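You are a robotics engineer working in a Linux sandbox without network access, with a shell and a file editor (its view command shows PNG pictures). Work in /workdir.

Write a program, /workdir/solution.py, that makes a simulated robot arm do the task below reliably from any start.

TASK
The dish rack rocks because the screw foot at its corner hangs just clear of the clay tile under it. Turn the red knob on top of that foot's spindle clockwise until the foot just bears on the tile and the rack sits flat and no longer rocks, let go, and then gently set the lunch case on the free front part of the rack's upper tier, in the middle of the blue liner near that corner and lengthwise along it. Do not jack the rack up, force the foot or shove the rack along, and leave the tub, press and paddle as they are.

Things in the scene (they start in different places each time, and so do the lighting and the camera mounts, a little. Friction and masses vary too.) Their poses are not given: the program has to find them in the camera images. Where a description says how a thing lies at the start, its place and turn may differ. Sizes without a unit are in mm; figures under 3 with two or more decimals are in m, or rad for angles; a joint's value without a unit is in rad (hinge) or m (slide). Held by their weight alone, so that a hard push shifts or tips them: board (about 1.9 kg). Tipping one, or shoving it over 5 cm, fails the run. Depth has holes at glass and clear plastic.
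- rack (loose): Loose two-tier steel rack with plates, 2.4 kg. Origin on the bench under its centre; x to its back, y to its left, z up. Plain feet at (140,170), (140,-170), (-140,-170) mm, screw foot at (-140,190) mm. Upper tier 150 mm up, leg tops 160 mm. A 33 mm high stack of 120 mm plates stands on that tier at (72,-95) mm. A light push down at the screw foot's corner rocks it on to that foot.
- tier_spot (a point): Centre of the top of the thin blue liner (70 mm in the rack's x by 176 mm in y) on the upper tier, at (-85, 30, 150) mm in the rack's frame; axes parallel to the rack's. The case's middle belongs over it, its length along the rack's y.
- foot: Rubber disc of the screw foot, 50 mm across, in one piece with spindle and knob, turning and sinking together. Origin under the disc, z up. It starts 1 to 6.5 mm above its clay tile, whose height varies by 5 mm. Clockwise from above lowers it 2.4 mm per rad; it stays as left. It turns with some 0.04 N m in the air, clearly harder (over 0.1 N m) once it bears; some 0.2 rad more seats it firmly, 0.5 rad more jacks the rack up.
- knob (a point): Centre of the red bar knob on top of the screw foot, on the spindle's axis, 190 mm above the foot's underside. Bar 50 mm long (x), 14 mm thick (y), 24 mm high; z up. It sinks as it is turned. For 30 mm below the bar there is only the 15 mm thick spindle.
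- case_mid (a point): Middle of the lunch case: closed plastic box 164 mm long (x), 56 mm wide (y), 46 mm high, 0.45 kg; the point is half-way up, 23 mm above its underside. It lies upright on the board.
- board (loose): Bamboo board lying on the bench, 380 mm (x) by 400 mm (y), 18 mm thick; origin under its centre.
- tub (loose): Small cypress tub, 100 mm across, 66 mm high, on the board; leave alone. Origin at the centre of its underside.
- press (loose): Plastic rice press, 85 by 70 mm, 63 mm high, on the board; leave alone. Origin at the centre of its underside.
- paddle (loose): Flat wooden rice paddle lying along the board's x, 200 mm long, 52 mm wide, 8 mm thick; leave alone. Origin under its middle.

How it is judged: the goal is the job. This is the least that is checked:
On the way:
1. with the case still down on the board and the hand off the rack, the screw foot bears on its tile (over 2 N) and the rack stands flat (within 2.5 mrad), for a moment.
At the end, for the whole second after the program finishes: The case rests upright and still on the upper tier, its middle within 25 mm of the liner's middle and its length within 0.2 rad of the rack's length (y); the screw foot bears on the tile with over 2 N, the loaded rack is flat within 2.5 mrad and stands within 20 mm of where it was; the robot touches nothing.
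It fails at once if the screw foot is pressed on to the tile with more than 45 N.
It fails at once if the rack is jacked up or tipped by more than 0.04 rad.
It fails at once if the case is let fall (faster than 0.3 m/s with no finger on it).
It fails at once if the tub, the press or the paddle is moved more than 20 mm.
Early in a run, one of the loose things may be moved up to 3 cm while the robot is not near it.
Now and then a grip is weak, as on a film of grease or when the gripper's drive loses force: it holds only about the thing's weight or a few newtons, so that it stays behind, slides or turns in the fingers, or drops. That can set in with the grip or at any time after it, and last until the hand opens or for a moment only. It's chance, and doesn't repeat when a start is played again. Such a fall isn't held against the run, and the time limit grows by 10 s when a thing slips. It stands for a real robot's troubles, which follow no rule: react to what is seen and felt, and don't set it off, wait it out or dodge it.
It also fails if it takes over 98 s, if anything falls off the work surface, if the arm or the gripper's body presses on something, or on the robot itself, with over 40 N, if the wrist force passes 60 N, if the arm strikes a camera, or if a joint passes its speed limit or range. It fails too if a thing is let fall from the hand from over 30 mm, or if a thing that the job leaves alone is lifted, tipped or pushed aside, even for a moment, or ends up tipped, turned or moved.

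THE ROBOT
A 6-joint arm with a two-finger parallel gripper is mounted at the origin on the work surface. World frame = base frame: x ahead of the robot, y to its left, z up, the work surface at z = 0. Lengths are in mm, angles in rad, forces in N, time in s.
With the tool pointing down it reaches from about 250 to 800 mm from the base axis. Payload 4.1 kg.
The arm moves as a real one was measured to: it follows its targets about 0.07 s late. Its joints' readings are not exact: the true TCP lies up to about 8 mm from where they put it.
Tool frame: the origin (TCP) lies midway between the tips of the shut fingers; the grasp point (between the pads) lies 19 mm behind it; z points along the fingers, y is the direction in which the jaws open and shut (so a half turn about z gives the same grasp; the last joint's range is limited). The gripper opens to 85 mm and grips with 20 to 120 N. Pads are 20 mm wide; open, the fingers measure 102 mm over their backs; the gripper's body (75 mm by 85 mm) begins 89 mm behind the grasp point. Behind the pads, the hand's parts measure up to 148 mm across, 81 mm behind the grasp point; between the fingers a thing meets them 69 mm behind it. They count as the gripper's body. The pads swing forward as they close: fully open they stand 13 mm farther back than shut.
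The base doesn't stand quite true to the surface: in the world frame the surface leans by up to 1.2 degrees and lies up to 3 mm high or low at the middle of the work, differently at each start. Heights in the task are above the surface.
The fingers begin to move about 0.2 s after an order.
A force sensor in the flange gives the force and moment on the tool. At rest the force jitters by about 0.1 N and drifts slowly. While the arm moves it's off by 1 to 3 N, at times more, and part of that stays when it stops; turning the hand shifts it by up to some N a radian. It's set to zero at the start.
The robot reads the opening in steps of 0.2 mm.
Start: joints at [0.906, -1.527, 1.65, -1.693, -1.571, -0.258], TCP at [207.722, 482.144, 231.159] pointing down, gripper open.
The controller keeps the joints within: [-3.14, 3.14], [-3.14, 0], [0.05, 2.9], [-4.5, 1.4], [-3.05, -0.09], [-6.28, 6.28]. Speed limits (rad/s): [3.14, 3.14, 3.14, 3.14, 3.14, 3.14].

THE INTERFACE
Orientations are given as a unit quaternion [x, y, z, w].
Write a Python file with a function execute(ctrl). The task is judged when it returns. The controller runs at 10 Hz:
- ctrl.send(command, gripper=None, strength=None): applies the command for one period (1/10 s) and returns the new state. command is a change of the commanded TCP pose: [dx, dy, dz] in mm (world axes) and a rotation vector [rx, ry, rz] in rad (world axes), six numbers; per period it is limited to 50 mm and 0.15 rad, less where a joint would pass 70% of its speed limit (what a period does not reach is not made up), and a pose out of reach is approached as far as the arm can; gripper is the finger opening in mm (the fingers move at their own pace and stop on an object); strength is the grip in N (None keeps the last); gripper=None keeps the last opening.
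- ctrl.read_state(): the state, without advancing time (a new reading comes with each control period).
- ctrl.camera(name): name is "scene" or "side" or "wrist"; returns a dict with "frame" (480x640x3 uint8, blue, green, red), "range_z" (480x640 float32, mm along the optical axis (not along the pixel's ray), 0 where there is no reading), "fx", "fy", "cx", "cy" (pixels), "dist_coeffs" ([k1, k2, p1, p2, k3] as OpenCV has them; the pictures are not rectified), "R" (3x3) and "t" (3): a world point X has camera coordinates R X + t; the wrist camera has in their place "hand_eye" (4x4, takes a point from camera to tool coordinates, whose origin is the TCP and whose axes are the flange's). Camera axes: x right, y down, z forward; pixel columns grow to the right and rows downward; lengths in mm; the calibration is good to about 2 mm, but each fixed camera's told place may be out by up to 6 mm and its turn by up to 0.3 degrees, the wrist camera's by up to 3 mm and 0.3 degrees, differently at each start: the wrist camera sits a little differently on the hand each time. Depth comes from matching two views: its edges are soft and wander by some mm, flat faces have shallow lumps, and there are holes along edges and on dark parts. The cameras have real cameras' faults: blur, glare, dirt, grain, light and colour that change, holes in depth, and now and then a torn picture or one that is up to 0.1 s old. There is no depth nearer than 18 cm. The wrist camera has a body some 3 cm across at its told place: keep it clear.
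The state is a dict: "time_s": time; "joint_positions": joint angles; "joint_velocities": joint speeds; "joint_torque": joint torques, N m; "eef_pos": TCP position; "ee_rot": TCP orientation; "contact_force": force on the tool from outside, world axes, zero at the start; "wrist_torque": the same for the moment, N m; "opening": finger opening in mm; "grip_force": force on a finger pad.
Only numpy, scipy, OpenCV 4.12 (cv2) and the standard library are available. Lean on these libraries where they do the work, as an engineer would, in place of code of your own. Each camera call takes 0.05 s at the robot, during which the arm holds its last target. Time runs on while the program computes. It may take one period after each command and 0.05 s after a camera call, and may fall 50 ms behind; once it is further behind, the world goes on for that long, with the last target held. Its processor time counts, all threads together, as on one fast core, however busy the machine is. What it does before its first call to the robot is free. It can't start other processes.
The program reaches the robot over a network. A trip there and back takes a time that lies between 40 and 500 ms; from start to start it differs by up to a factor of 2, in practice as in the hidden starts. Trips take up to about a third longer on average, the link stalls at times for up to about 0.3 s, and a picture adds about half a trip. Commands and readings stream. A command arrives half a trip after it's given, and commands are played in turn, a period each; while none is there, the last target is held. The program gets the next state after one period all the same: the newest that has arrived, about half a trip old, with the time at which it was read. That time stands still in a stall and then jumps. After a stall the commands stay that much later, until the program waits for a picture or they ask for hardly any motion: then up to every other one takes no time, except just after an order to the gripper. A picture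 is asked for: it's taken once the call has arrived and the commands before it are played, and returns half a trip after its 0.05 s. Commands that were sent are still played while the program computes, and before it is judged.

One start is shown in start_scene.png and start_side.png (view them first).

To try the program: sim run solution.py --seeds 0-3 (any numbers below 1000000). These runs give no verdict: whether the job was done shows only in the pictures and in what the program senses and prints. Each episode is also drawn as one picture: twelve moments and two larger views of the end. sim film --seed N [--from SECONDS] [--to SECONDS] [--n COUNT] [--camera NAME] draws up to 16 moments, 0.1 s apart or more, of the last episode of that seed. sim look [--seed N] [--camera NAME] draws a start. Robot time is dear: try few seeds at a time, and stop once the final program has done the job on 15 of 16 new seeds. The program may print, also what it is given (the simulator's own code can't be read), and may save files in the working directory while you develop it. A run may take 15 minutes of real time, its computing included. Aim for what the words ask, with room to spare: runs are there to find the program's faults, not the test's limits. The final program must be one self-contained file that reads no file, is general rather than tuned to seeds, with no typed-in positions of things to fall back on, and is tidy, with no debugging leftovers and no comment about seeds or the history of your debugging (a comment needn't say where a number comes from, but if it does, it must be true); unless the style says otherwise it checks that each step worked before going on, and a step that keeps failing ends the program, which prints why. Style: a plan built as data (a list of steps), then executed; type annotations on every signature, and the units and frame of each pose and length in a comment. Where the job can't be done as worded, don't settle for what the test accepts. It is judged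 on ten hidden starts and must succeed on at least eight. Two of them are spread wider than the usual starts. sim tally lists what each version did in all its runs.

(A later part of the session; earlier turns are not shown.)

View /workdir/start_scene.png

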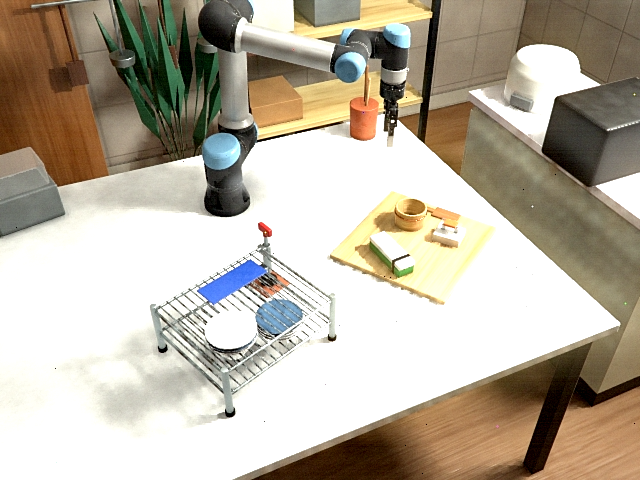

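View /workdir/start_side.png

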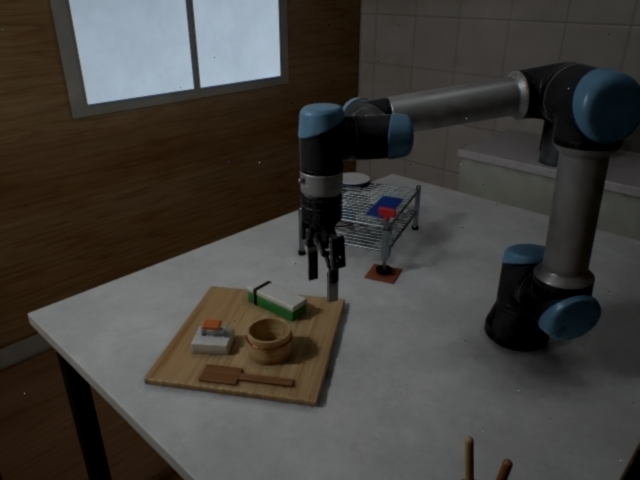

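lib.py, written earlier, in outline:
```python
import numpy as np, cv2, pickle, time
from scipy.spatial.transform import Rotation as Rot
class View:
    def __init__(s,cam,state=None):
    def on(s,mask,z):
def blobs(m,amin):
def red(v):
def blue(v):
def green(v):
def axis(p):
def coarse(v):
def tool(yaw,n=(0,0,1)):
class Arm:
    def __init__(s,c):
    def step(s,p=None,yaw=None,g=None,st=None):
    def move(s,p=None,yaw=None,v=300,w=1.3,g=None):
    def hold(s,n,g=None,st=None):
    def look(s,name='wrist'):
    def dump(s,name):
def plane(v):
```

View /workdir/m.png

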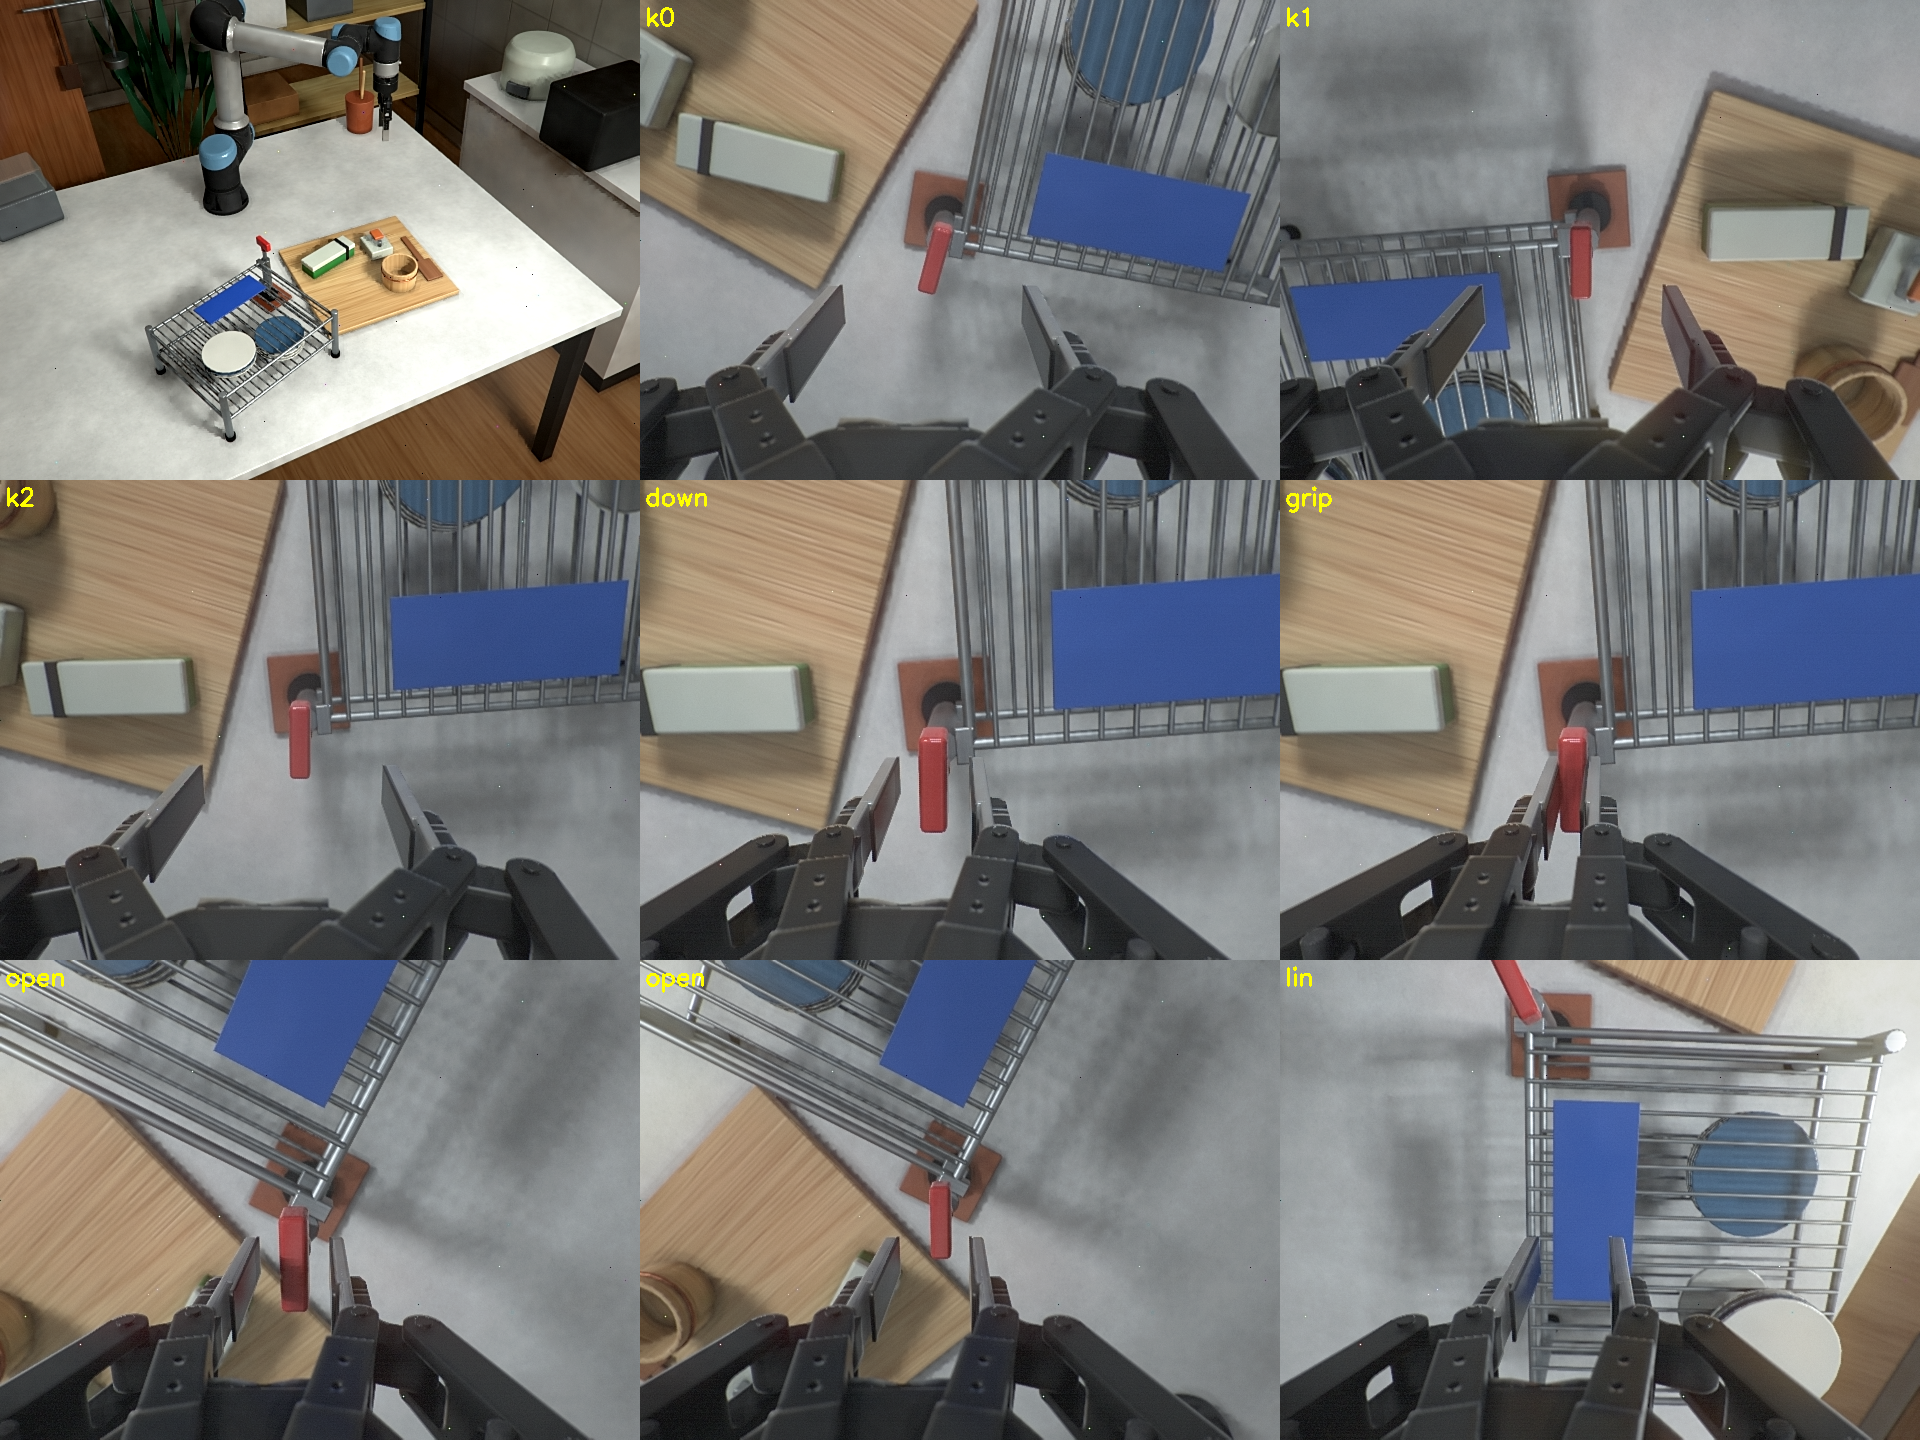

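```bash
cd /workdir; python3 - <<'E'
from lib import *
import glob
np.set_printoptions(precision=3,suppress=True,linewidth=200)
log,pics=pickle.load(open(glob.glob('d/p1_*')[0],'rb'))
for s in [s for s in log if s['tag'] in('k1','k2')][::3]:
    x=Rot.from_quat(s['ee_rot']).apply([1,0,0]); y=np.arctan2(x[1],x[0]); print(s['tag'],round(y,2),s['contact_force'],s['wrist_torque'])
E
for s in 7 8 9 10 11 12 13 14 15 16 17 18; do sim look --seed $s >/dev/null; done
python3 - <<'E'
import cv2,numpy as np
I=[]
for i in range(7,19):
    im=cv2.imread(f'/workdir/pics/look_{i}.png'); I.append(im[150:460,90:570])
cv2.imwrite('/workdir/m.png',np.vstack([np.hstack(I[i:i+4]) for i in (0,4,8)]))
for i in range(1,19):
    im=cv2.imread(f'/workdir/pics/look_{i}.png')[200:440,110:520]; H=cv2.cvtColor(cv2.GaussianBlur(im,(3,3),0),cv2.COLOR_BGR2HSV); h,s,v=np.moveaxis(H,2,0)
    out=[]
    for m in ((h>108)&(h<130)&(s>120),((h<4)|(h>168))&(s>130)&(v>60),(h>8)&(h<30)&(s>70)):
        n,l,st,_=cv2.connectedComponentsWithStats(m.astype(np.uint8)); k=1+np.argmax(st[1:,4]); out+= [st[k,4],np.median(H[l==k],0)]
    print(i,*out)
E
```

View /workdir/m.png

```text
k1 0.5 [-2.277  0.034 -0.577] [-0.027  0.012  0.012]
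k1 0.47 [-2.015 -0.135 -0.245] [-0.034  0.013  0.002]
k1 0.37 [-3.068 -0.248  0.379] [-0.024 -0.003  0.012]
k1 0.17 [-3.462 -0.499  0.767] [-0.03   0.004 -0.008]
k1 -0.08 [-4.913 -0.255 -0.513] [-0.028  0.01  -0.024]
k1 -0.4 [-5.964  1.266  0.037] [-0.017  0.01  -0.039]
k1 -0.76 [-6.426  1.491  1.321] [-0.03   0.024 -0.075]
k1 -1.14 [-7.083  4.234 -0.445] [-0.014  0.021 -0.095]
k1 -1.5 [-6.383  5.791 -0.111] [-0.008  0.011 -0.114]
k1 -1.88 [-6.107  7.072  0.251] [-0.     0.01  -0.131]
k1 -2.2 [-4.151  6.797 -0.486] [ 0.008  0.02  -0.154]
k1 -2.48 [-3.531  7.562  0.038] [ 0.007  0.009 -0.134]
k1 -2.7 [-2.388  8.696  1.28 ] [ 0.012 -0.007 -0.126]
k1 -2.84 [-1.461  7.866  0.792] [ 0.018 -0.018 -0.132]
k1 -2.9 [-1.364  7.333  0.254] [ 0.017 -0.003 -0.131]
k1 -2.91 [-1.104  7.675  0.227] [ 0.021 -0.004 -0.119]
k2 -2.9 [-1.083  7.722  0.646] [ 0.01   0.005 -0.13 ]
k2 -2.84 [-1.478  7.637  0.223] [ 0.018  0.006 -0.125]
k2 -2.69 [-1.846  7.317  1.046] [ 0.015  0.003 -0.127]
k2 -2.46 [-2.274  7.86   0.156] [ 0.018  0.004 -0.148]
k2 -2.13 [-4.399  7.528 -0.008] [ 0.012  0.015 -0.133]
k2 -1.79 [-5.366  6.036  1.036] [-0.     0.033 -0.118]
k2 -1.42 [-6.719  4.778  0.208] [-0.013  0.015 -0.11 ]
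k2 -1.04 [-6.996  4.192  0.348] [-0.006  0.009 -0.078]
k2 -0.66 [-7.191  1.955  0.088] [-0.021  0.01  -0.073]
k2 -0.32 [-5.597  1.163  0.608] [-0.019  0.009 -0.042]
k2 -0.06 [-4.107  0.314  0.966] [-0.019  0.006 -0.016]
k2 0.12 [-4.366 -0.031  1.494] [-0.028 -0.011 -0.01 ]
k2 0.22 [-3.46  -0.371  0.37 ] [-0.035 -0.003 -0.009]
k2 0.23 [-3.525 -0.396  0.474] [-0.033 -0.001 -0.008]
1 1401 [111. 203. 173.] 116 [  1.  190.5 155.5] 10577 [ 18. 119. 210.]
2 1278 [113. 190. 153.] 12 [  3.  216.5 153. ] 9813 [ 18. 130. 239.]
3 1235 [112. 195. 144.] 84 [  1.  198.5 172. ] 11476 [ 15. 120. 246.]
4 1186 [112. 196. 146.] 69 [  1. 205. 163.] 10430 [ 15. 121. 215.]
5 1161 [113. 175. 176.] 101 [  2. 196. 152.] 10057 [ 17. 123. 226.]
6 1173 [113. 192.  89.] 88 [  2.  204.5 103.5] 10274 [ 14. 120. 195.]
7 1388 [115. 255.  68.] 69 [  0. 228.  83.] 11279 [ 14. 159.  94.]
8 1185 [113. 186. 176.] 60 [  1. 183. 196.] 10415 [ 17. 100. 249.]
9 1213 [113. 173. 161.] 65 [  2. 204. 178.] 10393 [ 15. 128. 249.]
10 1227 [111. 189. 179.] 74 [  1.  190.  183.5] 9800 [ 16. 119. 241.]
11 1215 [112. 217. 130.] 85 [  2. 198. 132.] 11483 [ 14. 140. 189.]
12 1161 [113. 175. 200.] 82 [  1. 170. 186.] 9830 [ 15. 101. 223.]
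13 1340 [112. 185. 202.] 114 [  1. 186. 162.] 9758 [ 16.  120.  238.5]
14 1281 [111. 180. 199.] 87 [  2. 199. 160.] 12057 [ 17. 124. 234.]
15 1301 [112. 230. 116.] 76 [  1. 213. 115.] 9753 [ 18. 133. 118.]
16 1211 [114. 161. 159.] 95 [  1. 166. 137.] 7963 [ 15.  91. 180.]
17 1208 [111. 186. 162.] 74 [  2. 192. 164.] 9466 [ 18. 106. 247.]
18 1180 [111. 227. 116.] 54 [  2. 242.  94.] 10431 [ 18. 140. 131.]
```

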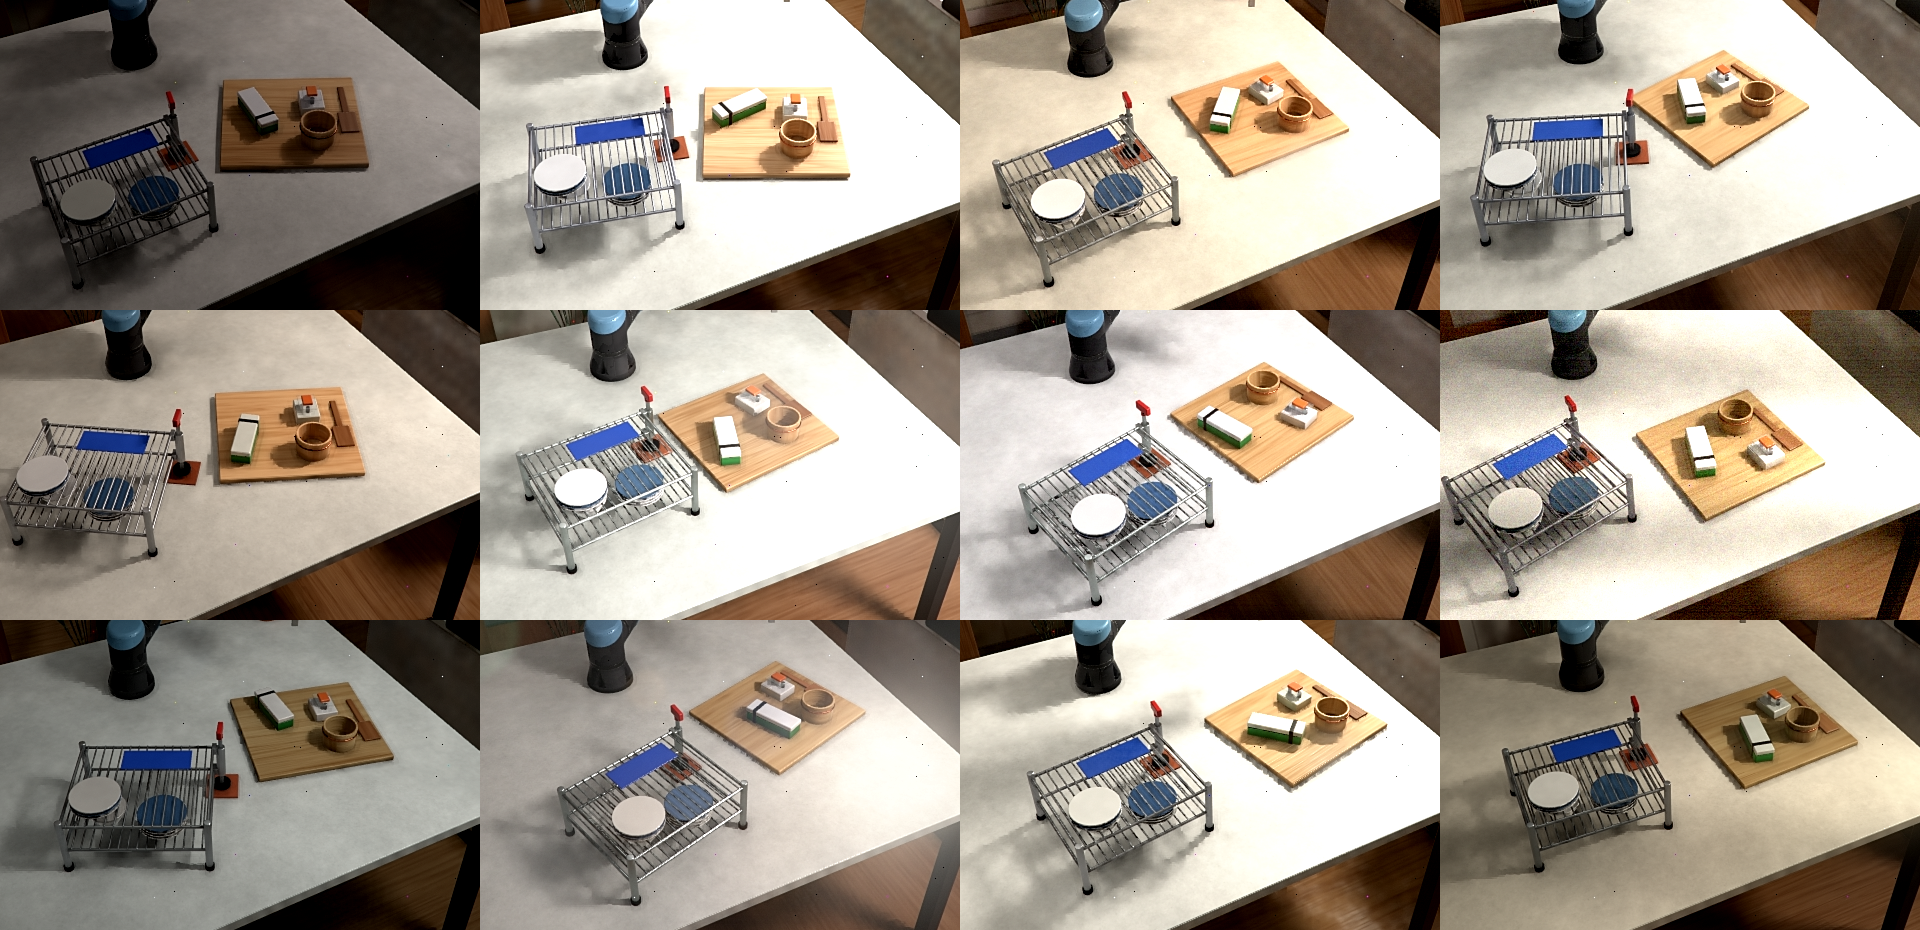

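```bash
cd /workdir; cat > solution.py <<'E'
"""Seat the dish rack's screw foot, then set the lunch case on the rack's liner.

Lengths are in mm, angles in rad, forces in N, moments in N m, times in s.
Points and directions are in the world (base) frame unless a comment names another.
A yaw is the heading of an x axis, anticlockwise about the vertical from world x.
"""
from dataclasses import dataclass, field
from functools import lru_cache
from typing import Any, Callable, Iterator, Optional

import cv2
import numpy as np
from scipy.optimize import least_squares
from scipy.spatial.transform import Rotation

Array = np.ndarray
Z = np.array([0.0, 0.0, 1.0])

# The things, from the task's description.
LINER_SIZE = (176.0, 70.0)       # mm, length and width
LINER_HEIGHT = 150.0             # mm above the bench
LINER_TO_KNOB = (160.0, 55.0)    # mm, along the liner's length and to the left of that
KNOB_SIZE = (50.0, 14.0)         # mm, the bar's length and thickness
KNOB_HEIGHT = 205.0              # mm above the bench, roughly, of the bar's middle
CASE_SIZE = (164.0, 56.0)        # mm, length and width
CASE_HEIGHT = 46.0               # mm
THREAD = 2.4                     # mm that the foot sinks per rad clockwise
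AIR_TORQUE = 0.04                # N m to turn the foot while it hangs free

# Motion.
PERIOD = 0.1                     # s per command
TRAVEL_SPEED = 330.0             # mm/s
TURN_SPEED = 1.4                 # rad/s
RAMP_TIME = 0.5                  # s to reach full speed
CLEAR_HEIGHT = 280.0             # mm, world z of a TCP that clears everything
LOOK_REACH = 680.0               # mm from the base axis, for the high viewpoints
LOOK_AHEAD = 60.0                # mm along tool x from the TCP to what is looked at
BUMP_FORCE = 20.0                # N of change that stops a free move
OPEN = 85.0                      # mm between the pads

# Turning the knob.
KNOB_VIEW = 50.0                 # mm of the TCP above the bar's top while looking
KNOB_DEPTH = 18.0                # mm of the TCP below the bar's top: short of the spindle
KNOB_OPENING = 36.0              # mm between the pads around the bar
KNOB_GRIP = 30.0                 # N
SCREW_STEP = 0.025               # rad per period
SCREW_LEAD = 0.08                # rad that the command may be ahead of the reading
SCREW_LIMIT = 3.5                # rad in one grip
BEARING_RISE = 0.04              # N m above the free torque: the foot has touched
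SEATING_TURN = 0.11              # rad after that rise; the rise itself takes about 0.06
BACK_OFF = 0.4                   # rad to unscrew before a second try
YIELD_GAIN = 0.2                 # share of the arm's deflection given up per period
UPWARD_BIAS = 0.1                # mm of upward deflection: keeps the rack from rocking down

# Moving the case.
CASE_VIEW = 110.0                # mm of the TCP above the lid while looking
CASE_DEPTH = 35.0                # mm of the TCP below the lid
CASE_OPENING = 78.0              # mm between the pads around the case
CASE_GRIP = 60.0                 # N while carrying
SOFT_GRIP = 20.0                 # N while setting down, so that the case can swing flat
CARRY_CLEARANCE = 95.0           # mm of the case's underside above the liner: over the knob
HOVER = 30.0                     # mm of the underside above the liner where feeling starts
TOUCH_FORCE = 3.0                # N taken off the hand: the case has touched
RESTING_FORCE = 8.0              # N taken off the hand: its weight and a light press
PLACE_TOLERANCE = (12.0, 0.1)    # mm and rad between the case and the liner


class StepFailed(Exception):
    """A step's check did not hold; the message says why."""


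def heading(yaw: float) -> Array:
    """Horizontal unit vector (world) at a yaw."""
    return np.array([np.cos(yaw), np.sin(yaw), 0.0])


def azimuth(vector: Array) -> float:
    """Yaw of a world vector."""
    return float(np.arctan2(vector[1], vector[0]))


def nearest_half_turn(yaw: float, near: float) -> float:
    """Of yaw plus any number of half turns, the one closest to `near`."""
    return near + (yaw - near + np.pi / 2) % np.pi - np.pi / 2


def unit(vector: Array) -> Array:
    return vector / np.linalg.norm(vector)


# ------------------------------------------------------------------ seeing

@dataclass
class Face:
    """A rectangular face that looks upward."""
    centre: Array     # mm, world
    yaw: float        # rad, world, of the long side; a half turn is the same
    size: Array       # mm, length and width
    normal: Array     # unit vector, world

    def measures(self, size: tuple[float, float], slack: tuple[float, float]) -> bool:
        """Whether length and width are within `slack` of `size` (all mm)."""
        return bool(np.all(np.abs(self.size - size) < slack))


@lru_cache(maxsize=None)
def pixel_rays(shape: tuple[int, int], lens: tuple[float, ...]) -> Array:
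    """Each pixel's ray in the camera frame, with z = 1. lens: fx, fy, cx, cy, distortion."""
    fx, fy, cx, cy = lens[:4]
    matrix = np.array([[fx, 0, cx], [0, fy, cy], [0, 0, 1]])
    pixels = np.indices(shape, np.float32)[::-1].reshape(2, -1).T
    flat = cv2.undistortPoints(np.ascontiguousarray(pixels)[:, None], matrix, np.array(lens[4:]))
    return cv2.convertPointsToHomogeneous(flat).reshape(*shape, 3)


class View:
    """One picture, with a world ray and a world point (mm) for each pixel."""

    def __init__(self, shot: dict[str, Any], state: dict[str, Any]) -> None:
        if "hand_eye" in shot:
            tool = Rotation.from_quat(state["ee_rot"]).as_matrix()
            turn = tool @ shot["hand_eye"][:3, :3]
            self.origin = tool @ shot["hand_eye"][:3, 3] + state["eef_pos"]
        else:
            turn = shot["R"].T
            self.origin = -turn @ shot["t"]
        depth = cv2.medianBlur(shot["range_z"], 3)
        lens = (shot["fx"], shot["fy"], shot["cx"], shot["cy"], *shot["dist_coeffs"])
        self.rays = cv2.transform(pixel_rays(depth.shape, lens), turn)
        self.points = self.rays * depth[..., None] + self.origin.astype(np.float32)
        self.valid = depth > 0
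        self.height = np.where(self.valid, self.points[..., 2], np.nan)
        hsv = cv2.cvtColor(cv2.GaussianBlur(shot["frame"], (3, 3), 0), cv2.COLOR_BGR2HSV)
        self.hue = hsv[..., 0] * np.float32(2)      # degrees
        self.saturation = hsv[..., 1]               # 0 to 255

    def coloured(self, hue: float, spread: float, saturation: float) -> Array:
        """Mask of the pixels within `spread` of `hue` (degrees) and above `saturation`."""
        off = np.abs(self.hue - hue % 360)
        return (np.minimum(off, 360 - off) <= spread) & (self.saturation > saturation)

    def on_plane(self, mask: Array, point: Array, normal: Array) -> Array:
        """Where the masked pixels' rays meet a world plane (mm, world)."""
        rays = self.rays[mask]
        return self.origin + rays * ((point - self.origin) @ normal / (rays @ normal))[:, None]

    def face(self, mask: Array, point: Array, normal: Array) -> Face:
        """The rectangle with the same moments as the masked pixels' outline on a plane."""
        points = self.on_plane(mask ^ eroded(mask, 3), point, normal)
        moments = cv2.moments(cv2.convexHull(points[:, :2].astype(np.float32)))
        area = max(moments["m00"], 1e-6)
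        spread = np.array([[moments["mu20"], moments["mu11"]], [moments["mu11"], moments["mu02"]]])
        variances, axes = np.linalg.eigh(spread / area)
        centre = np.array([moments["m10"] / area, moments["m01"] / area, 0.0])
        centre[2] = (point - centre) @ normal / normal[2]
        return Face(centre, azimuth(axes[:, 1]), np.sqrt(12 * np.abs(variances[::-1])), normal)

    def normals(self, span: int) -> Array:
        """Unit surface normals (world) over +-`span` pixels; zero near holes."""
        smooth = cv2.blur(self.points, (3, 3))
        across = np.roll(smooth, -span, 1) - np.roll(smooth, span, 1)
        along = np.roll(smooth, span, 0) - np.roll(smooth, -span, 0)
        normals = np.cross(across, along)
        length = np.linalg.norm(normals, axis=2) + 1e-6
        return normals * (eroded(self.valid, 2 * span + 3) / length)[..., None]


def eroded(mask: Array, width: int) -> Array:
    """The mask shrunk by a square `width` pixels wide; the picture's edge counts as outside."""
    return cv2.erode(mask.astype(np.uint8), np.ones((width, width)), borderValue=0) > 0


def dilated(mask: Array, width: int) -> Array:
    """The mask grown by a square `width` pixels wide."""
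    return cv2.dilate(mask.astype(np.uint8), np.ones((width, width))) > 0


def blobs(mask: Array, least: int) -> Iterator[Array]:
    """The mask's connected parts of at least `least` pixels, largest first."""
    _, labels, stats, _ = cv2.connectedComponentsWithStats(mask.astype(np.uint8))
    areas = stats[1:, cv2.CC_STAT_AREA]
    return (labels == index + 1 for index in np.argsort(-areas) if areas[index] >= least)


def fit_plane(points: Array, scale: float) -> tuple[Array, Array]:
    """A point (mm, world) and the upward normal; points over `scale` mm off count little."""
    points = points[::1 + len(points) // 600].astype(float)
    middle = np.median(points, axis=0)
    rel = points - middle
    fit = least_squares(lambda c: rel[:, :2] @ c[:2] + c[2] - rel[:, 2], np.zeros(3),
                        loss="cauchy", f_scale=scale).x
    return middle + fit[2] * Z, unit(np.array([-fit[0], -fit[1], 1.0]))


def work_area(view: View) -> Array:
    """Mask of the pixels that show something on the bench within the arm's reach."""
    radius = np.hypot(view.points[..., 0], view.points[..., 1])
    return (view.height > -40) & (radius > 200) & (radius < 950) & (view.points[..., 0] > 0)


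def see_bench_normal(view: View) -> Array:
    """The bench's upward normal (world) from the level areas of a wrist view."""
    normals = view.normals(8)
    level = normals[(normals[..., 2] > 0.99) & (view.height < 40)]
    if len(level) < 2000:
        raise StepFailed("too little of the bench is in view")
    return unit(np.median(level, axis=0).astype(float))


def see_liner(view: View, up: Array, slack: tuple[float, float]) -> Optional[Face]:
    """The blue liner, if its length and width come out within `slack` mm."""
    at_tier = work_area(view) & (np.abs(view.height - LINER_HEIGHT) < 35)
    blue = view.coloured(226, 16, 90) & (at_tier | ~view.valid) & dilated(at_tier, 9)
    for mask in blobs(dilated(eroded(blue, 5), 5), 300):
        if np.any(mask & at_tier):
            face = view.face(mask, np.median(view.points[mask & at_tier], axis=0), up)
            if face.measures(LINER_SIZE, slack):
                return face
    return None


def see_knob_from_afar(view: View, liner: Face) -> Optional[Array]:
    """The knob's rough place (mm, world): something red where the rack's shape allows it."""
    red = view.on_plane(view.coloured(0, 14, 100), KNOB_HEIGHT * Z, Z)
    offset = LINER_TO_KNOB[0] * heading(liner.yaw) + LINER_TO_KNOB[1] * heading(liner.yaw + np.pi / 2)
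    near = max((red[np.linalg.norm((red - place)[:, :2], axis=1) < 55]
                for place in (liner.centre + offset, liner.centre - offset)), key=len)
    return np.median(near, axis=0) if len(near) >= 10 else None


def see_board(view: View) -> Optional[Array]:
    """The middle (mm, world) of the wooden board."""
    area = work_area(view)
    point, normal = fit_plane(view.points[area & (view.height < 40)], 3.0)
    above = (view.points - point) @ normal
    wood = area & view.coloured(32, 16, 55) & (above > 7) & (above < 45)
    mask = next(blobs(wood, 1500), None)
    return None if mask is None else view.points[mask].mean(axis=0).astype(float)


def see_knob(view: View, up: Array) -> Optional[Face]:
    """The top of the red bar in a wrist view: depth finds it, and its own colour outlines it."""
    high = np.abs(view.height - KNOB_HEIGHT - 10) < 30
    for core in blobs(high & view.coloured(0, 24, 45), 300):
        top = np.median(view.points[core], axis=0).astype(float)
        hue = np.median((view.hue[core] + 180) % 360) - 180
        red = view.coloured(hue, 9, 0.6 * np.median(view.saturation[core])) & dilated(core, 9)
        for mask in (next(blobs(dilated(eroded(red, 3), 3), 300), core), core):
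            face = view.face(mask, top, up)
            if face.measures(KNOB_SIZE, (8, 5)):
                return face
    return None


def see_case(view: View, up: Array) -> Optional[tuple[Face, bool]]:
    """The case's upper face in a wrist view, by its size, and whether that face is the pale lid."""
    flat = (view.normals(3)[..., 2] > 0.88) & (view.height > 30) & (view.height < 240)
    for seed in blobs(eroded(flat, 5), 400):
        point, normal = fit_plane(view.points[seed], 1.5)
        level = view.valid & (np.abs((view.points - point) @ normal) < 5)
        level |= eroded(dilated(level, 19), 19) & ~view.valid
        whole = next((m for m in blobs(dilated(eroded(level, 11), 11), 400) if np.any(m & seed)), None)
        if whole is None or np.median(view.saturation[whole & view.coloured(226, 16, 0)], axis=None) > 255:
            continue
        point, normal = fit_plane(view.points[whole & view.valid], 1.5)
        face = view.face(whole, point, up if normal @ up > np.cos(0.05) else normal)
        if face.measures(CASE_SIZE, (14, 16)) and view.coloured(226, 16, 90)[whole].mean() < 0.5:
            green = view.coloured(120, 55, 70)[whole].mean()
            return face, bool(green < 0.4)
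    return None


# ------------------------------------------------------------------ moving

def tool_rotation(yaw: float, up: Array) -> Rotation:
    """The tool (world) with its fingers pointing against `up` and its x axis at a yaw."""
    return Rotation.from_rotvec(np.cross(Z, up)) * Rotation.from_euler("xz", [np.pi, yaw])


class Arm:
    """Keeps the commanded tool pose and streams changes of it to the robot."""

    def __init__(self, ctrl: Any) -> None:
        self.ctrl = ctrl
        self.state: dict[str, Any] = ctrl.read_state()
        self.fresh = True                                # whether the last reading was a new one
        self.pos = np.array(self.state["eef_pos"])       # mm, world, commanded TCP
        self.rotation = Rotation.from_quat(self.state["ee_rot"])
        self.yaw = azimuth(self.rotation.apply([1, 0, 0]))   # rad, commanded, not wrapped
        self.up = Z                                      # world, against the fingers

    @property
    def read_yaw(self) -> float:
        """The yaw that the joints report, unwrapped like the commanded one."""
        error = Rotation.from_quat(self.state["ee_rot"]) * self.rotation.inv()
        return self.yaw + float(error.as_rotvec() @ self.up)

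    @property
    def twist(self) -> float:
        """Moment on the tool about `up` (N m), positive when it resists a clockwise turn."""
        return float(self.state["wrist_torque"] @ self.up)

    @property
    def lift(self) -> float:
        """Force on the tool along `up` (N)."""
        return float(self.state["contact_force"] @ self.up)

    def step(self, pos: Optional[Array] = None, yaw: Optional[float] = None,
             opening: Optional[float] = None, grip: Optional[float] = None) -> None:
        """Command a TCP position (mm, world), yaw, opening (mm) and grip (N) for one period."""
        pos = self.pos if pos is None else pos
        yaw = self.yaw if yaw is None else yaw
        rotation = tool_rotation(yaw, self.up)
        change = [*(pos - self.pos), *(rotation * self.rotation.inv()).as_rotvec()]
        state = self.ctrl.send(change, gripper=opening, strength=grip)
        self.fresh = state["time_s"] > self.state["time_s"]
        self.state, self.pos, self.yaw, self.rotation = state, pos, yaw, rotation

    def mean(self, reading: Callable[[], float], count: int) -> float:
        """Hold still and average `count` readings."""
        values = []
        for _ in range(count):
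            self.step()
            values.append(reading())
        return float(np.mean(values))

    def glide(self, pos: Array, yaw: Optional[float] = None, up: Optional[Array] = None,
              speed: float = TRAVEL_SPEED, watch: Optional[Callable[[], None]] = None) -> None:
        """Send a smooth straight move to `pos` (mm, world); `watch` runs after each period."""
        pos0, yaw0, up0 = self.pos, self.yaw, self.up
        yaw = yaw0 if yaw is None else yaw
        up = up0 if up is None else up
        last_joint = abs(azimuth(pos) - azimuth(pos0) - (yaw - yaw0))
        cruise = max(np.linalg.norm(pos - pos0) / speed, abs(yaw - yaw0) / TURN_SPEED,
                     last_joint / 1.8, np.linalg.norm(up - up0) / 0.4, PERIOD)
        ramp = min(RAMP_TIME, max(cruise, 0.3))
        rates = np.convolve(np.ones(int(np.ceil(cruise / PERIOD))), np.ones(round(ramp / PERIOD)))
        force = self.state["contact_force"]
        for share in np.cumsum(rates) / rates.sum():
            self.up = unit(up0 + share * (up - up0))
            self.step(pos0 + share * (pos - pos0), yaw0 + share * (yaw - yaw0))
            if watch:
                watch()
            if share < 1 and self.state["contact_force"][2] - force[2] > BUMP_FORCE:
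                raise StepFailed("the hand ran into something")

    def settle(self) -> bool:
        """Wait until the arm rests; say whether it rests where it was sent."""
        for waited in range(25):
            self.step()
            there = (np.linalg.norm(self.state["eef_pos"] - self.pos) < 1.5
                     and abs(self.read_yaw - self.yaw) < 0.01)
            still = self.fresh and np.abs(self.state["joint_velocities"]).max() < 0.02
            if still and (there or waited > 10):
                break
        return bool(there)

    def move(self, pos: Array, yaw: Optional[float] = None, up: Optional[Array] = None,
             speed: float = TRAVEL_SPEED, watch: Optional[Callable[[], None]] = None) -> None:
        """Glide to `pos` (mm, world) and check that the arm got there."""
        yaw = self.yaw if yaw is None else yaw
        for _ in range(2):
            self.glide(pos, yaw, up, speed, watch)
            if self.settle():
                return
            self.yaw, self.pos = self.read_yaw, np.array(self.state["eef_pos"])
            self.rotation = Rotation.from_quat(self.state["ee_rot"])
        raise StepFailed(f"the arm does not reach {np.round(pos)}")

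    def rise(self, height: float = CLEAR_HEIGHT) -> None:
        """Back out along the fingers until the TCP is at least at world z = `height` (mm)."""
        if self.pos[2] < height - 1:
            self.glide(self.pos + self.up * (height - self.pos[2]) / self.up[2])

    def open(self, opening: float) -> None:
        """Bring the fingers to `opening` (mm) and wait for them."""
        self.step(opening=opening)
        for _ in range(30):
            if abs(self.state["opening"] - opening) < 3:
                return
            self.step()
        raise StepFailed("the fingers do not open")

    def close(self, grip: float, width: float) -> None:
        """Close with `grip` (N) and check that something `width` mm thick is held."""
        start = self.state["opening"]
        self.step(opening=0.0, grip=grip)
        for _ in range(30):
            before = self.state["opening"]
            self.step()
            if self.fresh and before < start - 3 and abs(self.state["opening"] - before) < 0.3:
                break
        if abs(self.state["opening"] - width) > 6:
            raise StepFailed(f"the fingers stopped at {self.state['opening']:.0f} mm, not {width:.0f}")

    def look(self, finder: Callable[[View], Any], camera: str = "wrist", tries: int = 3) -> Any:
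        """What `finder` makes of a picture, with new pictures while it finds nothing."""
        for _ in range(tries):
            found = finder(View(self.ctrl.camera(camera), self.state))
            if found is not None:
                return found
        return None


# ------------------------------------------------------------------ the job

@dataclass
class Job:
    """What the steps find out and hand on to each other."""
    arm: Arm
    up: Array = field(default_factory=Z.copy)   # world, the bench's normal
    board: Optional[Array] = None               # mm, world, the board's middle
    liner: Optional[Face] = None
    knob: Optional[Face] = None                 # the bar's top, centred on the spindle
    case: Optional[Face] = None                 # the lid
    knob_bias: Optional[Array] = None           # mm, tool frame, seen minus true knob centre
    twist_drift: Optional[Array] = None         # N m, the sensor's zero in `drift_terms`
    twist_zero: float = 0.0                     # N m, what is left of that zero before a grip
    turned: float = 0.0                         # rad, clockwise, the knob's turn so far
    last_held: Optional[Array] = None           # mm, world, where the case was last in the hand

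    def knob_torque(self) -> float:
        """Moment with which the knob resists a clockwise turn (N m)."""
        return self.arm.twist - drift_terms(self.arm.read_yaw) @ self.twist_drift - self.twist_zero


def drift_terms(yaw: float) -> Array:
    """The functions of the hand's yaw that make up the moment sensor's zero."""
    return np.array([1.0, np.cos(yaw), np.sin(yaw)])


def require(found: Any, why: str) -> Any:
    if found is None:
        raise StepFailed(why)
    return found


def survey(job: Job) -> None:
    """Rough places of the liner, the knob and the board from a fixed camera."""
    def see_all(view: View) -> Optional[tuple[Face, Array, Array]]:
        liner = see_liner(view, Z, (45, 30))
        knob = see_knob_from_afar(view, liner) if liner else None
        board = see_board(view)
        return None if knob is None or board is None else (liner, knob, board)

    found = job.arm.look(see_all, "scene") or job.arm.look(see_all, "side")
    job.liner, knob, job.board = require(found, "the rack and the board are not both in view")
    job.knob = Face(knob, nearest_half_turn(job.liner.yaw + np.pi / 2, 0.0), np.array(KNOB_SIZE), Z)


def hover_at_knob(job: Job) -> Face:
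    """Bring the hand over the bar and in line with it; return the bar as seen from there."""
    arm = job.arm
    for _ in range(3):
        bar = require(arm.look(lambda view: see_knob(view, job.up)), "the knob is not in view")
        pos, yaw = bar.centre + KNOB_VIEW * job.up, nearest_half_turn(bar.yaw, arm.yaw)
        if np.linalg.norm(pos - arm.pos) < 12 and abs(yaw - arm.yaw) < 0.08:
            return bar
        arm.move(pos, yaw)
    raise StepFailed("the knob does not stay in one place")


def find_spindle(job: Job) -> None:
    """Find the spindle's axis from two views half a turn apart, whose camera errors cancel.

    The half turn covers the yaws that the screwing will, so it also gives the moment sensor's drift.
    """
    arm = job.arm
    arm.move(np.append(job.knob.centre[:2], CLEAR_HEIGHT), job.knob.yaw)
    first, first_up = hover_at_knob(job), arm.look(see_bench_normal)
    samples: list[tuple[Array, float]] = []
    arm.move(arm.pos, arm.yaw + np.pi,
             watch=lambda: samples.append((drift_terms(arm.read_yaw), arm.twist)))
    samples.append((drift_terms(arm.yaw), arm.twist))
    second = require(arm.look(lambda view: see_knob(view, job.up)), "the knob is not in view")
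    if np.linalg.norm(second.centre - first.centre) > 16:
        raise StepFailed("the two views of the knob disagree")
    job.up = unit(first_up + arm.look(see_bench_normal))
    job.knob = Face((first.centre + second.centre) / 2, second.yaw, second.size, job.up)
    job.knob_bias = arm.rotation.inv().apply(second.centre - job.knob.centre)
    terms, twists = zip(*samples)
    job.twist_drift = np.linalg.lstsq(np.array(terms), np.array(twists), rcond=None)[0]


def grip_knob(job: Job) -> None:
    """Take the bar between the pads, with the hand's axis on the spindle's."""
    arm = job.arm
    arm.step(opening=KNOB_OPENING)
    if np.linalg.norm(job.knob.centre + KNOB_VIEW * job.up - arm.pos) > 15:
        arm.move(job.knob.centre + KNOB_VIEW * job.up)
    bar = hover_at_knob(job)
    top = bar.centre - arm.rotation.apply(job.knob_bias)
    yaw = nearest_half_turn(bar.yaw, arm.yaw)
    arm.glide(top + 10 * job.up, yaw, job.up, speed=150)
    arm.move(top - KNOB_DEPTH * job.up, speed=70)
    job.twist_zero += arm.mean(job.knob_torque, 4)
    arm.close(KNOB_GRIP, KNOB_SIZE[1])


def screw(job: Job, turn: float, held: float) -> None:
    """One period of turning the knob clockwise by `turn`, following the thread.

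    A load bends the arm off its command, which the joints report. The hand gives way to that, so it
    centres itself on the spindle and neither shoves nor rocks the rack.
    `held` is the opening (mm) at which the bar was gripped.
    """
    arm = job.arm
    if arm.state["grip_force"] < 0.3 * KNOB_GRIP or abs(arm.state["opening"] - held) > 1.5:
        raise StepFailed("the knob slips in the fingers")
    load = np.linalg.norm(arm.state["eef_pos"] - arm.pos)
    if load > 2.5:
        raise StepFailed("the knob pushes the hand aside")
    still_to_sink = THREAD * (arm.read_yaw - arm.yaw)
    unloaded = arm.state["eef_pos"] + (UPWARD_BIAS - still_to_sink) * arm.up
    give = YIELD_GAIN * (unloaded - arm.pos) if arm.fresh else 0.0
    arm.step(arm.pos + give - THREAD * turn * arm.up, arm.yaw - turn)
    job.turned += turn


def seat_foot(job: Job) -> None:
    """Screw down until the torque rises, go on by the seating turn, and let go."""
    arm = job.arm
    held = arm.state["opening"]
    for _ in range(int(min(BACK_OFF, job.turned) / SCREW_STEP)):
        screw(job, -SCREW_STEP, held)
    arm.settle()

    start = arm.yaw
    free: list[tuple[float, float]] = []     # yaw and torque while the foot hangs free
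    rise: list[float] = []                   # yaws of the present run of raised torques
    while not (len(rise) >= 3 and arm.read_yaw < rise[0] - SEATING_TURN + 0.005):
        if start - arm.yaw > SCREW_LIMIT or arm.state["time_s"] > 120:
            raise StepFailed("the foot does not reach its tile")
        goal = max(arm.yaw - SCREW_STEP, arm.read_yaw - SCREW_LEAD,
                   rise[0] - SEATING_TURN if rise else -np.inf)
        screw(job, max(arm.yaw - goal, 0.0), held)
        if not arm.fresh:
            continue
        yaw, torque = arm.read_yaw, job.knob_torque()
        earlier = [t for y, t in free if 0.1 < y - yaw < 0.6]
        baseline = np.median(earlier) if len(earlier) >= 4 else AIR_TORQUE + 0.015
        if torque > baseline + BEARING_RISE:
            rise.append(yaw)
        else:
            rise.clear()
            if start - yaw > 0.06:
                free.append((yaw, torque))

    loaded = arm.mean(lambda: arm.twist, 3)
    arm.open(KNOB_OPENING)
    torque = loaded - arm.mean(lambda: arm.twist, 3)
    if torque < baseline + BEARING_RISE:
        raise StepFailed(f"the foot turns too easily ({torque:.2f} N m) to be bearing")
    print(f"foot seated after {job.turned:.2f} rad: {torque:.2f} N m, {baseline:.2f} N m in the air")


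def view_from_above(job: Job, target: Array, yaw: float, height: float) -> None:
    """Put `target` (mm, world) in the clear part of the wrist view, the TCP at world z = `height`."""
    pos = target - LOOK_AHEAD * heading(yaw)
    pos[:2] *= np.clip(np.hypot(*pos[:2]), 300.0, LOOK_REACH) / np.hypot(*pos[:2])
    pos[2] = height
    job.arm.move(pos, yaw, job.up)


def find_liner(job: Job) -> None:
    """Measure the liner from close by."""
    arm = job.arm
    arm.rise()
    arm.step(opening=OPEN)
    view_from_above(job, job.liner.centre, nearest_half_turn(job.liner.yaw, arm.yaw), CLEAR_HEIGHT)
    job.liner = require(arm.look(lambda view: see_liner(view, job.up, (12, 8))), "the liner is not in view")


def look_for_case(job: Job, tries: int) -> Optional[Face]:
    """The case's lid in the present wrist view."""
    found = job.arm.look(lambda view: see_case(view, job.up), tries=tries)
    if found and not found[1]:
        raise StepFailed("the case has fallen over, and this program cannot right it")
    return found[0] if found else None


def find_case(job: Job) -> None:
    """Search from high up, where the case was last held and over the board."""
    arm = job.arm
    outward = azimuth(job.board)
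    places = [job.board + 110 * heading(outward + turn) for turn in (-np.pi / 2, np.pi, 0.0, np.pi / 2)]
    places.insert(0, job.board + 50 * unit((job.liner.centre - job.board) * [1, 1, 0]))
    if job.last_held is not None:
        places = [job.last_held, job.liner.centre, (job.last_held + job.board) / 2] + places
    arm.rise()
    for place in places:
        view_from_above(job, place, np.clip(arm.yaw, azimuth(place) - 1.2, azimuth(place) + 1.2), 340.0)
        job.case = look_for_case(job, 2)
        if job.case:
            return
    raise StepFailed("the case is nowhere to be seen")


def grip_case(job: Job) -> None:
    """Measure the lid from close by and grip the case across its middle."""
    arm = job.arm
    yaw = nearest_half_turn(job.case.yaw, arm.yaw)
    pos = job.case.centre - LOOK_AHEAD * heading(yaw) + CASE_VIEW * Z
    if np.linalg.norm((pos - job.knob.centre)[:2]) < 170:
        pos[2] = max(pos[2], CLEAR_HEIGHT - 30)
    arm.move(pos, yaw)
    lid = job.case = require(look_for_case(job, 3), "the case is no longer where it was seen")
    arm.step(opening=CASE_OPENING)
    arm.glide(lid.centre + 35 * lid.normal, nearest_half_turn(lid.yaw, arm.yaw), lid.normal, speed=200)
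    arm.move(lid.centre - CASE_DEPTH * lid.normal, speed=90)
    job.last_held = lid.centre
    arm.close(CASE_GRIP, CASE_SIZE[1])


def check_held(job: Job) -> None:
    """Fail if the case has left the fingers; note where it is while it has not."""
    if job.arm.state["opening"] < CASE_SIZE[1] - 10:
        raise StepFailed("the case slipped out of the fingers")
    job.last_held = np.array(job.arm.state["eef_pos"])


def resting_tcp(job: Job) -> Array:
    """The TCP (mm, world) when the held case rests on the liner's middle."""
    return job.liner.centre + (CASE_HEIGHT - CASE_DEPTH) * job.up


def carry_case(job: Job) -> None:
    """Lift the case clear of the rack and the knob, and bring it just above the liner."""
    arm, rest = job.arm, resting_tcp(job)
    above = rest + CARRY_CLEARANCE * job.up
    yaw = nearest_half_turn(job.liner.yaw, arm.yaw)
    for pos, to_yaw, speed in ((np.append(arm.pos[:2], above[2]), arm.yaw, 200), (above, yaw, 250)):
        arm.glide(pos, to_yaw, job.up if pos is above else None, speed, lambda: check_held(job))
    arm.move(rest + HOVER * job.up, speed=120, watch=lambda: check_held(job))


def set_case_down(job: Job) -> None:
    """Lower until the rack takes the case's weight, then let go.

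    The command is kept within a short way of the arm, which bounds the force whatever the link's delay.
    """
    arm, rest = job.arm, resting_tcp(job)
    hanging = arm.mean(lambda: arm.lift, 3)
    sag = (arm.pos - arm.state["eef_pos"]) @ arm.up      # mm, under the case's weight
    taken, grip = [0.0, 0.0], CASE_GRIP                  # N that the rack has taken, per reading
    while min(taken[-2:]) < RESTING_FORCE:
        check_held(job)
        left = (arm.pos - rest) @ arm.up                 # mm to the expected rest
        if left < -8:
            break
        if min(taken[-2:]) > TOUCH_FORCE:
            grip = SOFT_GRIP
        ahead = (arm.state["eef_pos"] - arm.pos) @ arm.up + sag
        pace, lead = (0.9, 2.2) if left > 4 and taken[-1] < TOUCH_FORCE else (0.35, 1.0)
        drop = np.clip(lead - ahead, 0.04 * arm.fresh, pace) if taken[-1] < RESTING_FORCE else 0.0
        arm.step(arm.pos - drop * arm.up, grip=grip)
        if arm.fresh:
            taken.append(arm.lift - hanging)
    if max(taken[-3:]) < TOUCH_FORCE:
        raise StepFailed("the case does not come to rest on the liner")
    arm.step(arm.pos + 0.3 * arm.up)
    arm.open(CASE_OPENING - 4)


def check_case(job: Job) -> None:
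    """Leave the rack and see that the case lies on the liner's middle, lengthwise."""
    arm = job.arm
    arm.rise(CLEAR_HEIGHT - 30)
    view_from_above(job, job.liner.centre, arm.yaw, job.liner.centre[2] + CASE_HEIGHT + CASE_VIEW)
    lid = require(look_for_case(job, 3), "the case is not on the liner")
    offset = np.linalg.norm(lid.centre - job.liner.centre - CASE_HEIGHT * job.up)
    skew = abs(nearest_half_turn(lid.yaw - job.liner.yaw, 0.0))
    report = f"the case lies {offset:.1f} mm and {skew:.3f} rad off the liner's middle"
    if offset > PLACE_TOLERANCE[0] or skew > PLACE_TOLERANCE[1]:
        raise StepFailed(report)
    print(report)


def back_away(job: Job) -> None:
    """After a failed step: let go of whatever is in the hand and rise clear."""
    arm = job.arm
    arm.settle()
    arm.open(KNOB_OPENING if 6 < arm.state["opening"] < KNOB_OPENING + 3 else CASE_OPENING)
    arm.rise(CLEAR_HEIGHT - 15)


@dataclass(frozen=True)
class Step:
    name: str
    run: Callable[[Job], None]
    resume_at: str      # the step from which to go on when this one fails
    tries: int = 3


PLAN = [
    Step("survey", survey, resume_at="survey"),
    Step("find spindle", find_spindle, resume_at="survey"),
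    Step("grip knob", grip_knob, resume_at="grip knob"),
    Step("seat foot", seat_foot, resume_at="grip knob", tries=4),
    Step("find liner", find_liner, resume_at="find liner"),
    Step("find case", find_case, resume_at="find case", tries=2),
    Step("grip case", grip_case, resume_at="find case"),
    Step("carry case", carry_case, resume_at="find case", tries=4),
    Step("set case down", set_case_down, resume_at="find case"),
    Step("check case", check_case, resume_at="find case"),
]


def execute(ctrl: Any) -> None:
    """Run the plan; a step that keeps failing ends the program."""
    job = Job(Arm(ctrl))
    names = [step.name for step in PLAN]
    failures = dict.fromkeys(names, 0)
    index = 0
    while index < len(PLAN):
        step = PLAN[index]
        try:
            step.run(job)
            index += 1
        except StepFailed as why:
            failures[step.name] += 1
            print(f"{job.arm.state['time_s']:.1f} s, {step.name} failed: {why}")
            try:
                back_away(job)
            except StepFailed as stuck:
                print(f"giving up: cannot back away: {stuck}")
                return
            if failures[step.name] >= step.tries:
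                print(f"giving up: {step.name} failed {step.tries} times")
                return
            index = names.index(step.resume_at)
    print(f"done after {job.arm.state['time_s']:.1f} s")
E
python3 - <<'E'
s=open('/workdir/solution.py').read()
s=s.replace("if whole is None or np.median(view.saturation[whole & view.coloured(226, 16, 0)], axis=None) > 255:","if whole is None:")
open('/workdir/solution.py','w').write(s)
E
cat > dev.py <<'E'
import sys,pickle,time,dataclasses; sys.path.insert(0,'/workdir')
import solution as S, numpy as np
class Rec:
    def __init__(s,c): s.c=c; s.log=[]; s.pics=[]; s.tag=''; s.job=None
    def read_state(s): s.s=s.c.read_state(); return s.s
    def send(s,cmd,gripper=None,strength=None):
        s.s=s.c.send(cmd,gripper,strength); a=s.job.arm
        s.log.append(dict(s.s,tag=s.tag,cp=a.pos+np.array(cmd[:3]),cy=a.yaw+cmd[5],g=gripper,kt=(a.twist-S.drift_terms(a.read_yaw)@s.job.twist_drift-s.job.twist_zero) if s.job.twist_drift is not None else 0)); return s.s
    def camera(s,n): c=s.c.camera(n); s.pics.append((s.tag,c,s.s)); return c
def execute(ctrl,hook=None):
    r=Rec(ctrl); T=[]
    def wrap(st):
        def f(job):
            r.job=job; r.tag=st.name.replace(' ','_'); T.append(f"{r.tag}@{r.s['time_s']:.0f}"); st.run(job)
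        return dataclasses.replace(st,run=f)
    P=list(S.PLAN); S.PLAN[:]=[wrap(s) for s in P]
    try: S.execute(r)
    finally:
        S.PLAN[:]=P; n=f'd/r_{int(time.time()*1000)%10**8}.pkl'; print(n,*T); pickle.dump((r.log,r.pics),open(n,'wb'))
E
cat > off.py <<'E'
import solution as S,pickle,sys,time,numpy as np
np.set_printoptions(precision=3,suppress=True,linewidth=200)
log,pics=pickle.load(open(sys.argv[1],'rb'))
for tag,c,s in pics:
    t=time.time(); v=S.View(c,s); print('--',tag,round(time.time()-t,3))
    if 'R' in c:
        l=S.see_liner(v,S.Z,(45,30)); print(l,S.see_knob_from_afar(v,l),S.see_board(v)); continue
    for f in (S.see_bench_normal,lambda v:S.see_knob(v,S.Z),lambda v:S.see_liner(v,S.Z,(12,8)),lambda v:S.see_case(v,S.Z)):
        t=time.time(); r=f(v); print('  ',round(time.time()-t,3),r)
E
python3 off.py d/p1_*
```

```text
--  0.038
Face(centre=array([ 595.769, -173.913,  139.005]), yaw=1.8998887945907321, size=array([175.52,  74.33]), normal=array([0., 0., 1.])) [512.023 -46.621 205.   ] [561.914 238.143   6.994]
-- k0 0.033
   0.029 [0.005 0.002 1.   ]
   0.006 Face(centre=array([499.079, -42.308, 218.855]), yaw=-2.906882314017499, size=array([49.507, 12.675]), normal=array([0., 0., 1.]))
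   0.005 Face(centre=array([ 597.197, -178.871,  158.446]), yaw=1.874373523022965, size=array([176.101,  70.323]), normal=array([0., 0., 1.]))
   0.041 (Face(centre=array([461.938, 159.16 ,  71.982]), yaw=1.8262586103537728, size=array([158.152,  54.676]), normal=array([0., 0., 1.])), True)
-- k1 0.005
   0.02 [0.001 0.002 1.   ]
   0.005 Face(centre=array([498.596, -42.004, 218.903]), yaw=-2.918847970314208, size=array([47.199, 12.563]), normal=array([0., 0., 1.]))
   0.005 Face(centre=array([ 600.23 , -177.483,  158.858]), yaw=1.8826291339014471, size=array([176.016,  69.956]), normal=array([0., 0., 1.]))
   0.028 (Face(centre=array([464.106, 160.03 ,  71.842]), yaw=1.811387138914154, size=array([157.161,  53.488]), normal=array([0., 0., 1.])), True)
-- k2 0.005
   0.021 [0.005 0.001 1.   ]
   0.006 Face(centre=array([498.734, -42.011, 218.98 ]), yaw=-2.904135066431139, size=array([49.037, 13.094]), normal=array([0., 0., 1.]))
   0.006 Face(centre=array([ 596.913, -178.587,  158.4  ]), yaw=1.873640303567122, size=array([175.61 ,  70.397]), normal=array([0., 0., 1.]))
   0.041 (Face(centre=array([461.886, 159.085,  72.06 ]), yaw=1.8301124911522653, size=array([158.337,  52.794]), normal=array([0., 0., 1.])), True)
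-- down 0.004
   0.019 [0.005 0.001 1.   ]
   0.006 Face(centre=array([499.547, -42.237, 218.977]), yaw=-2.9192542485367143, size=array([50.975, 12.644]), normal=array([0., 0., 1.]))
   0.006 None
   0.036 None
-- grip 0.004
   0.02 [0.006 0.001 1.   ]
   0.005 Face(centre=array([499.578, -40.815, 219.066]), yaw=-2.966121038582908, size=array([49.673, 13.588]), normal=array([0., 0., 1.]))
   0.004 None
   0.042 None
-- open 0.004
   0.019 [ 0.004 -0.001  1.   ]
   0.004 Face(centre=array([498.52 , -43.103, 216.768]), yaw=2.3522513603164588, size=array([50.764, 12.531]), normal=array([0., 0., 1.]))
   0.004 None
   0.03 None
-- open 0.007
   0.025 [ 0.004 -0.     1.   ]
   0.006 Face(centre=array([498.15 , -41.527, 216.685]), yaw=2.350552444612788, size=array([49.029, 13.699]), normal=array([0., 0., 1.]))
   0.005 None
   0.043 None
-- lin 0.007
   0.024 [0.003 0.006 1.   ]
   0.005 None
   0.006 Face(centre=array([ 600.767, -176.044,  158.032]), yaw=1.844049374684945, size=array([171.186,  67.709]), normal=array([0., 0., 1.]))
   0.08 None
```

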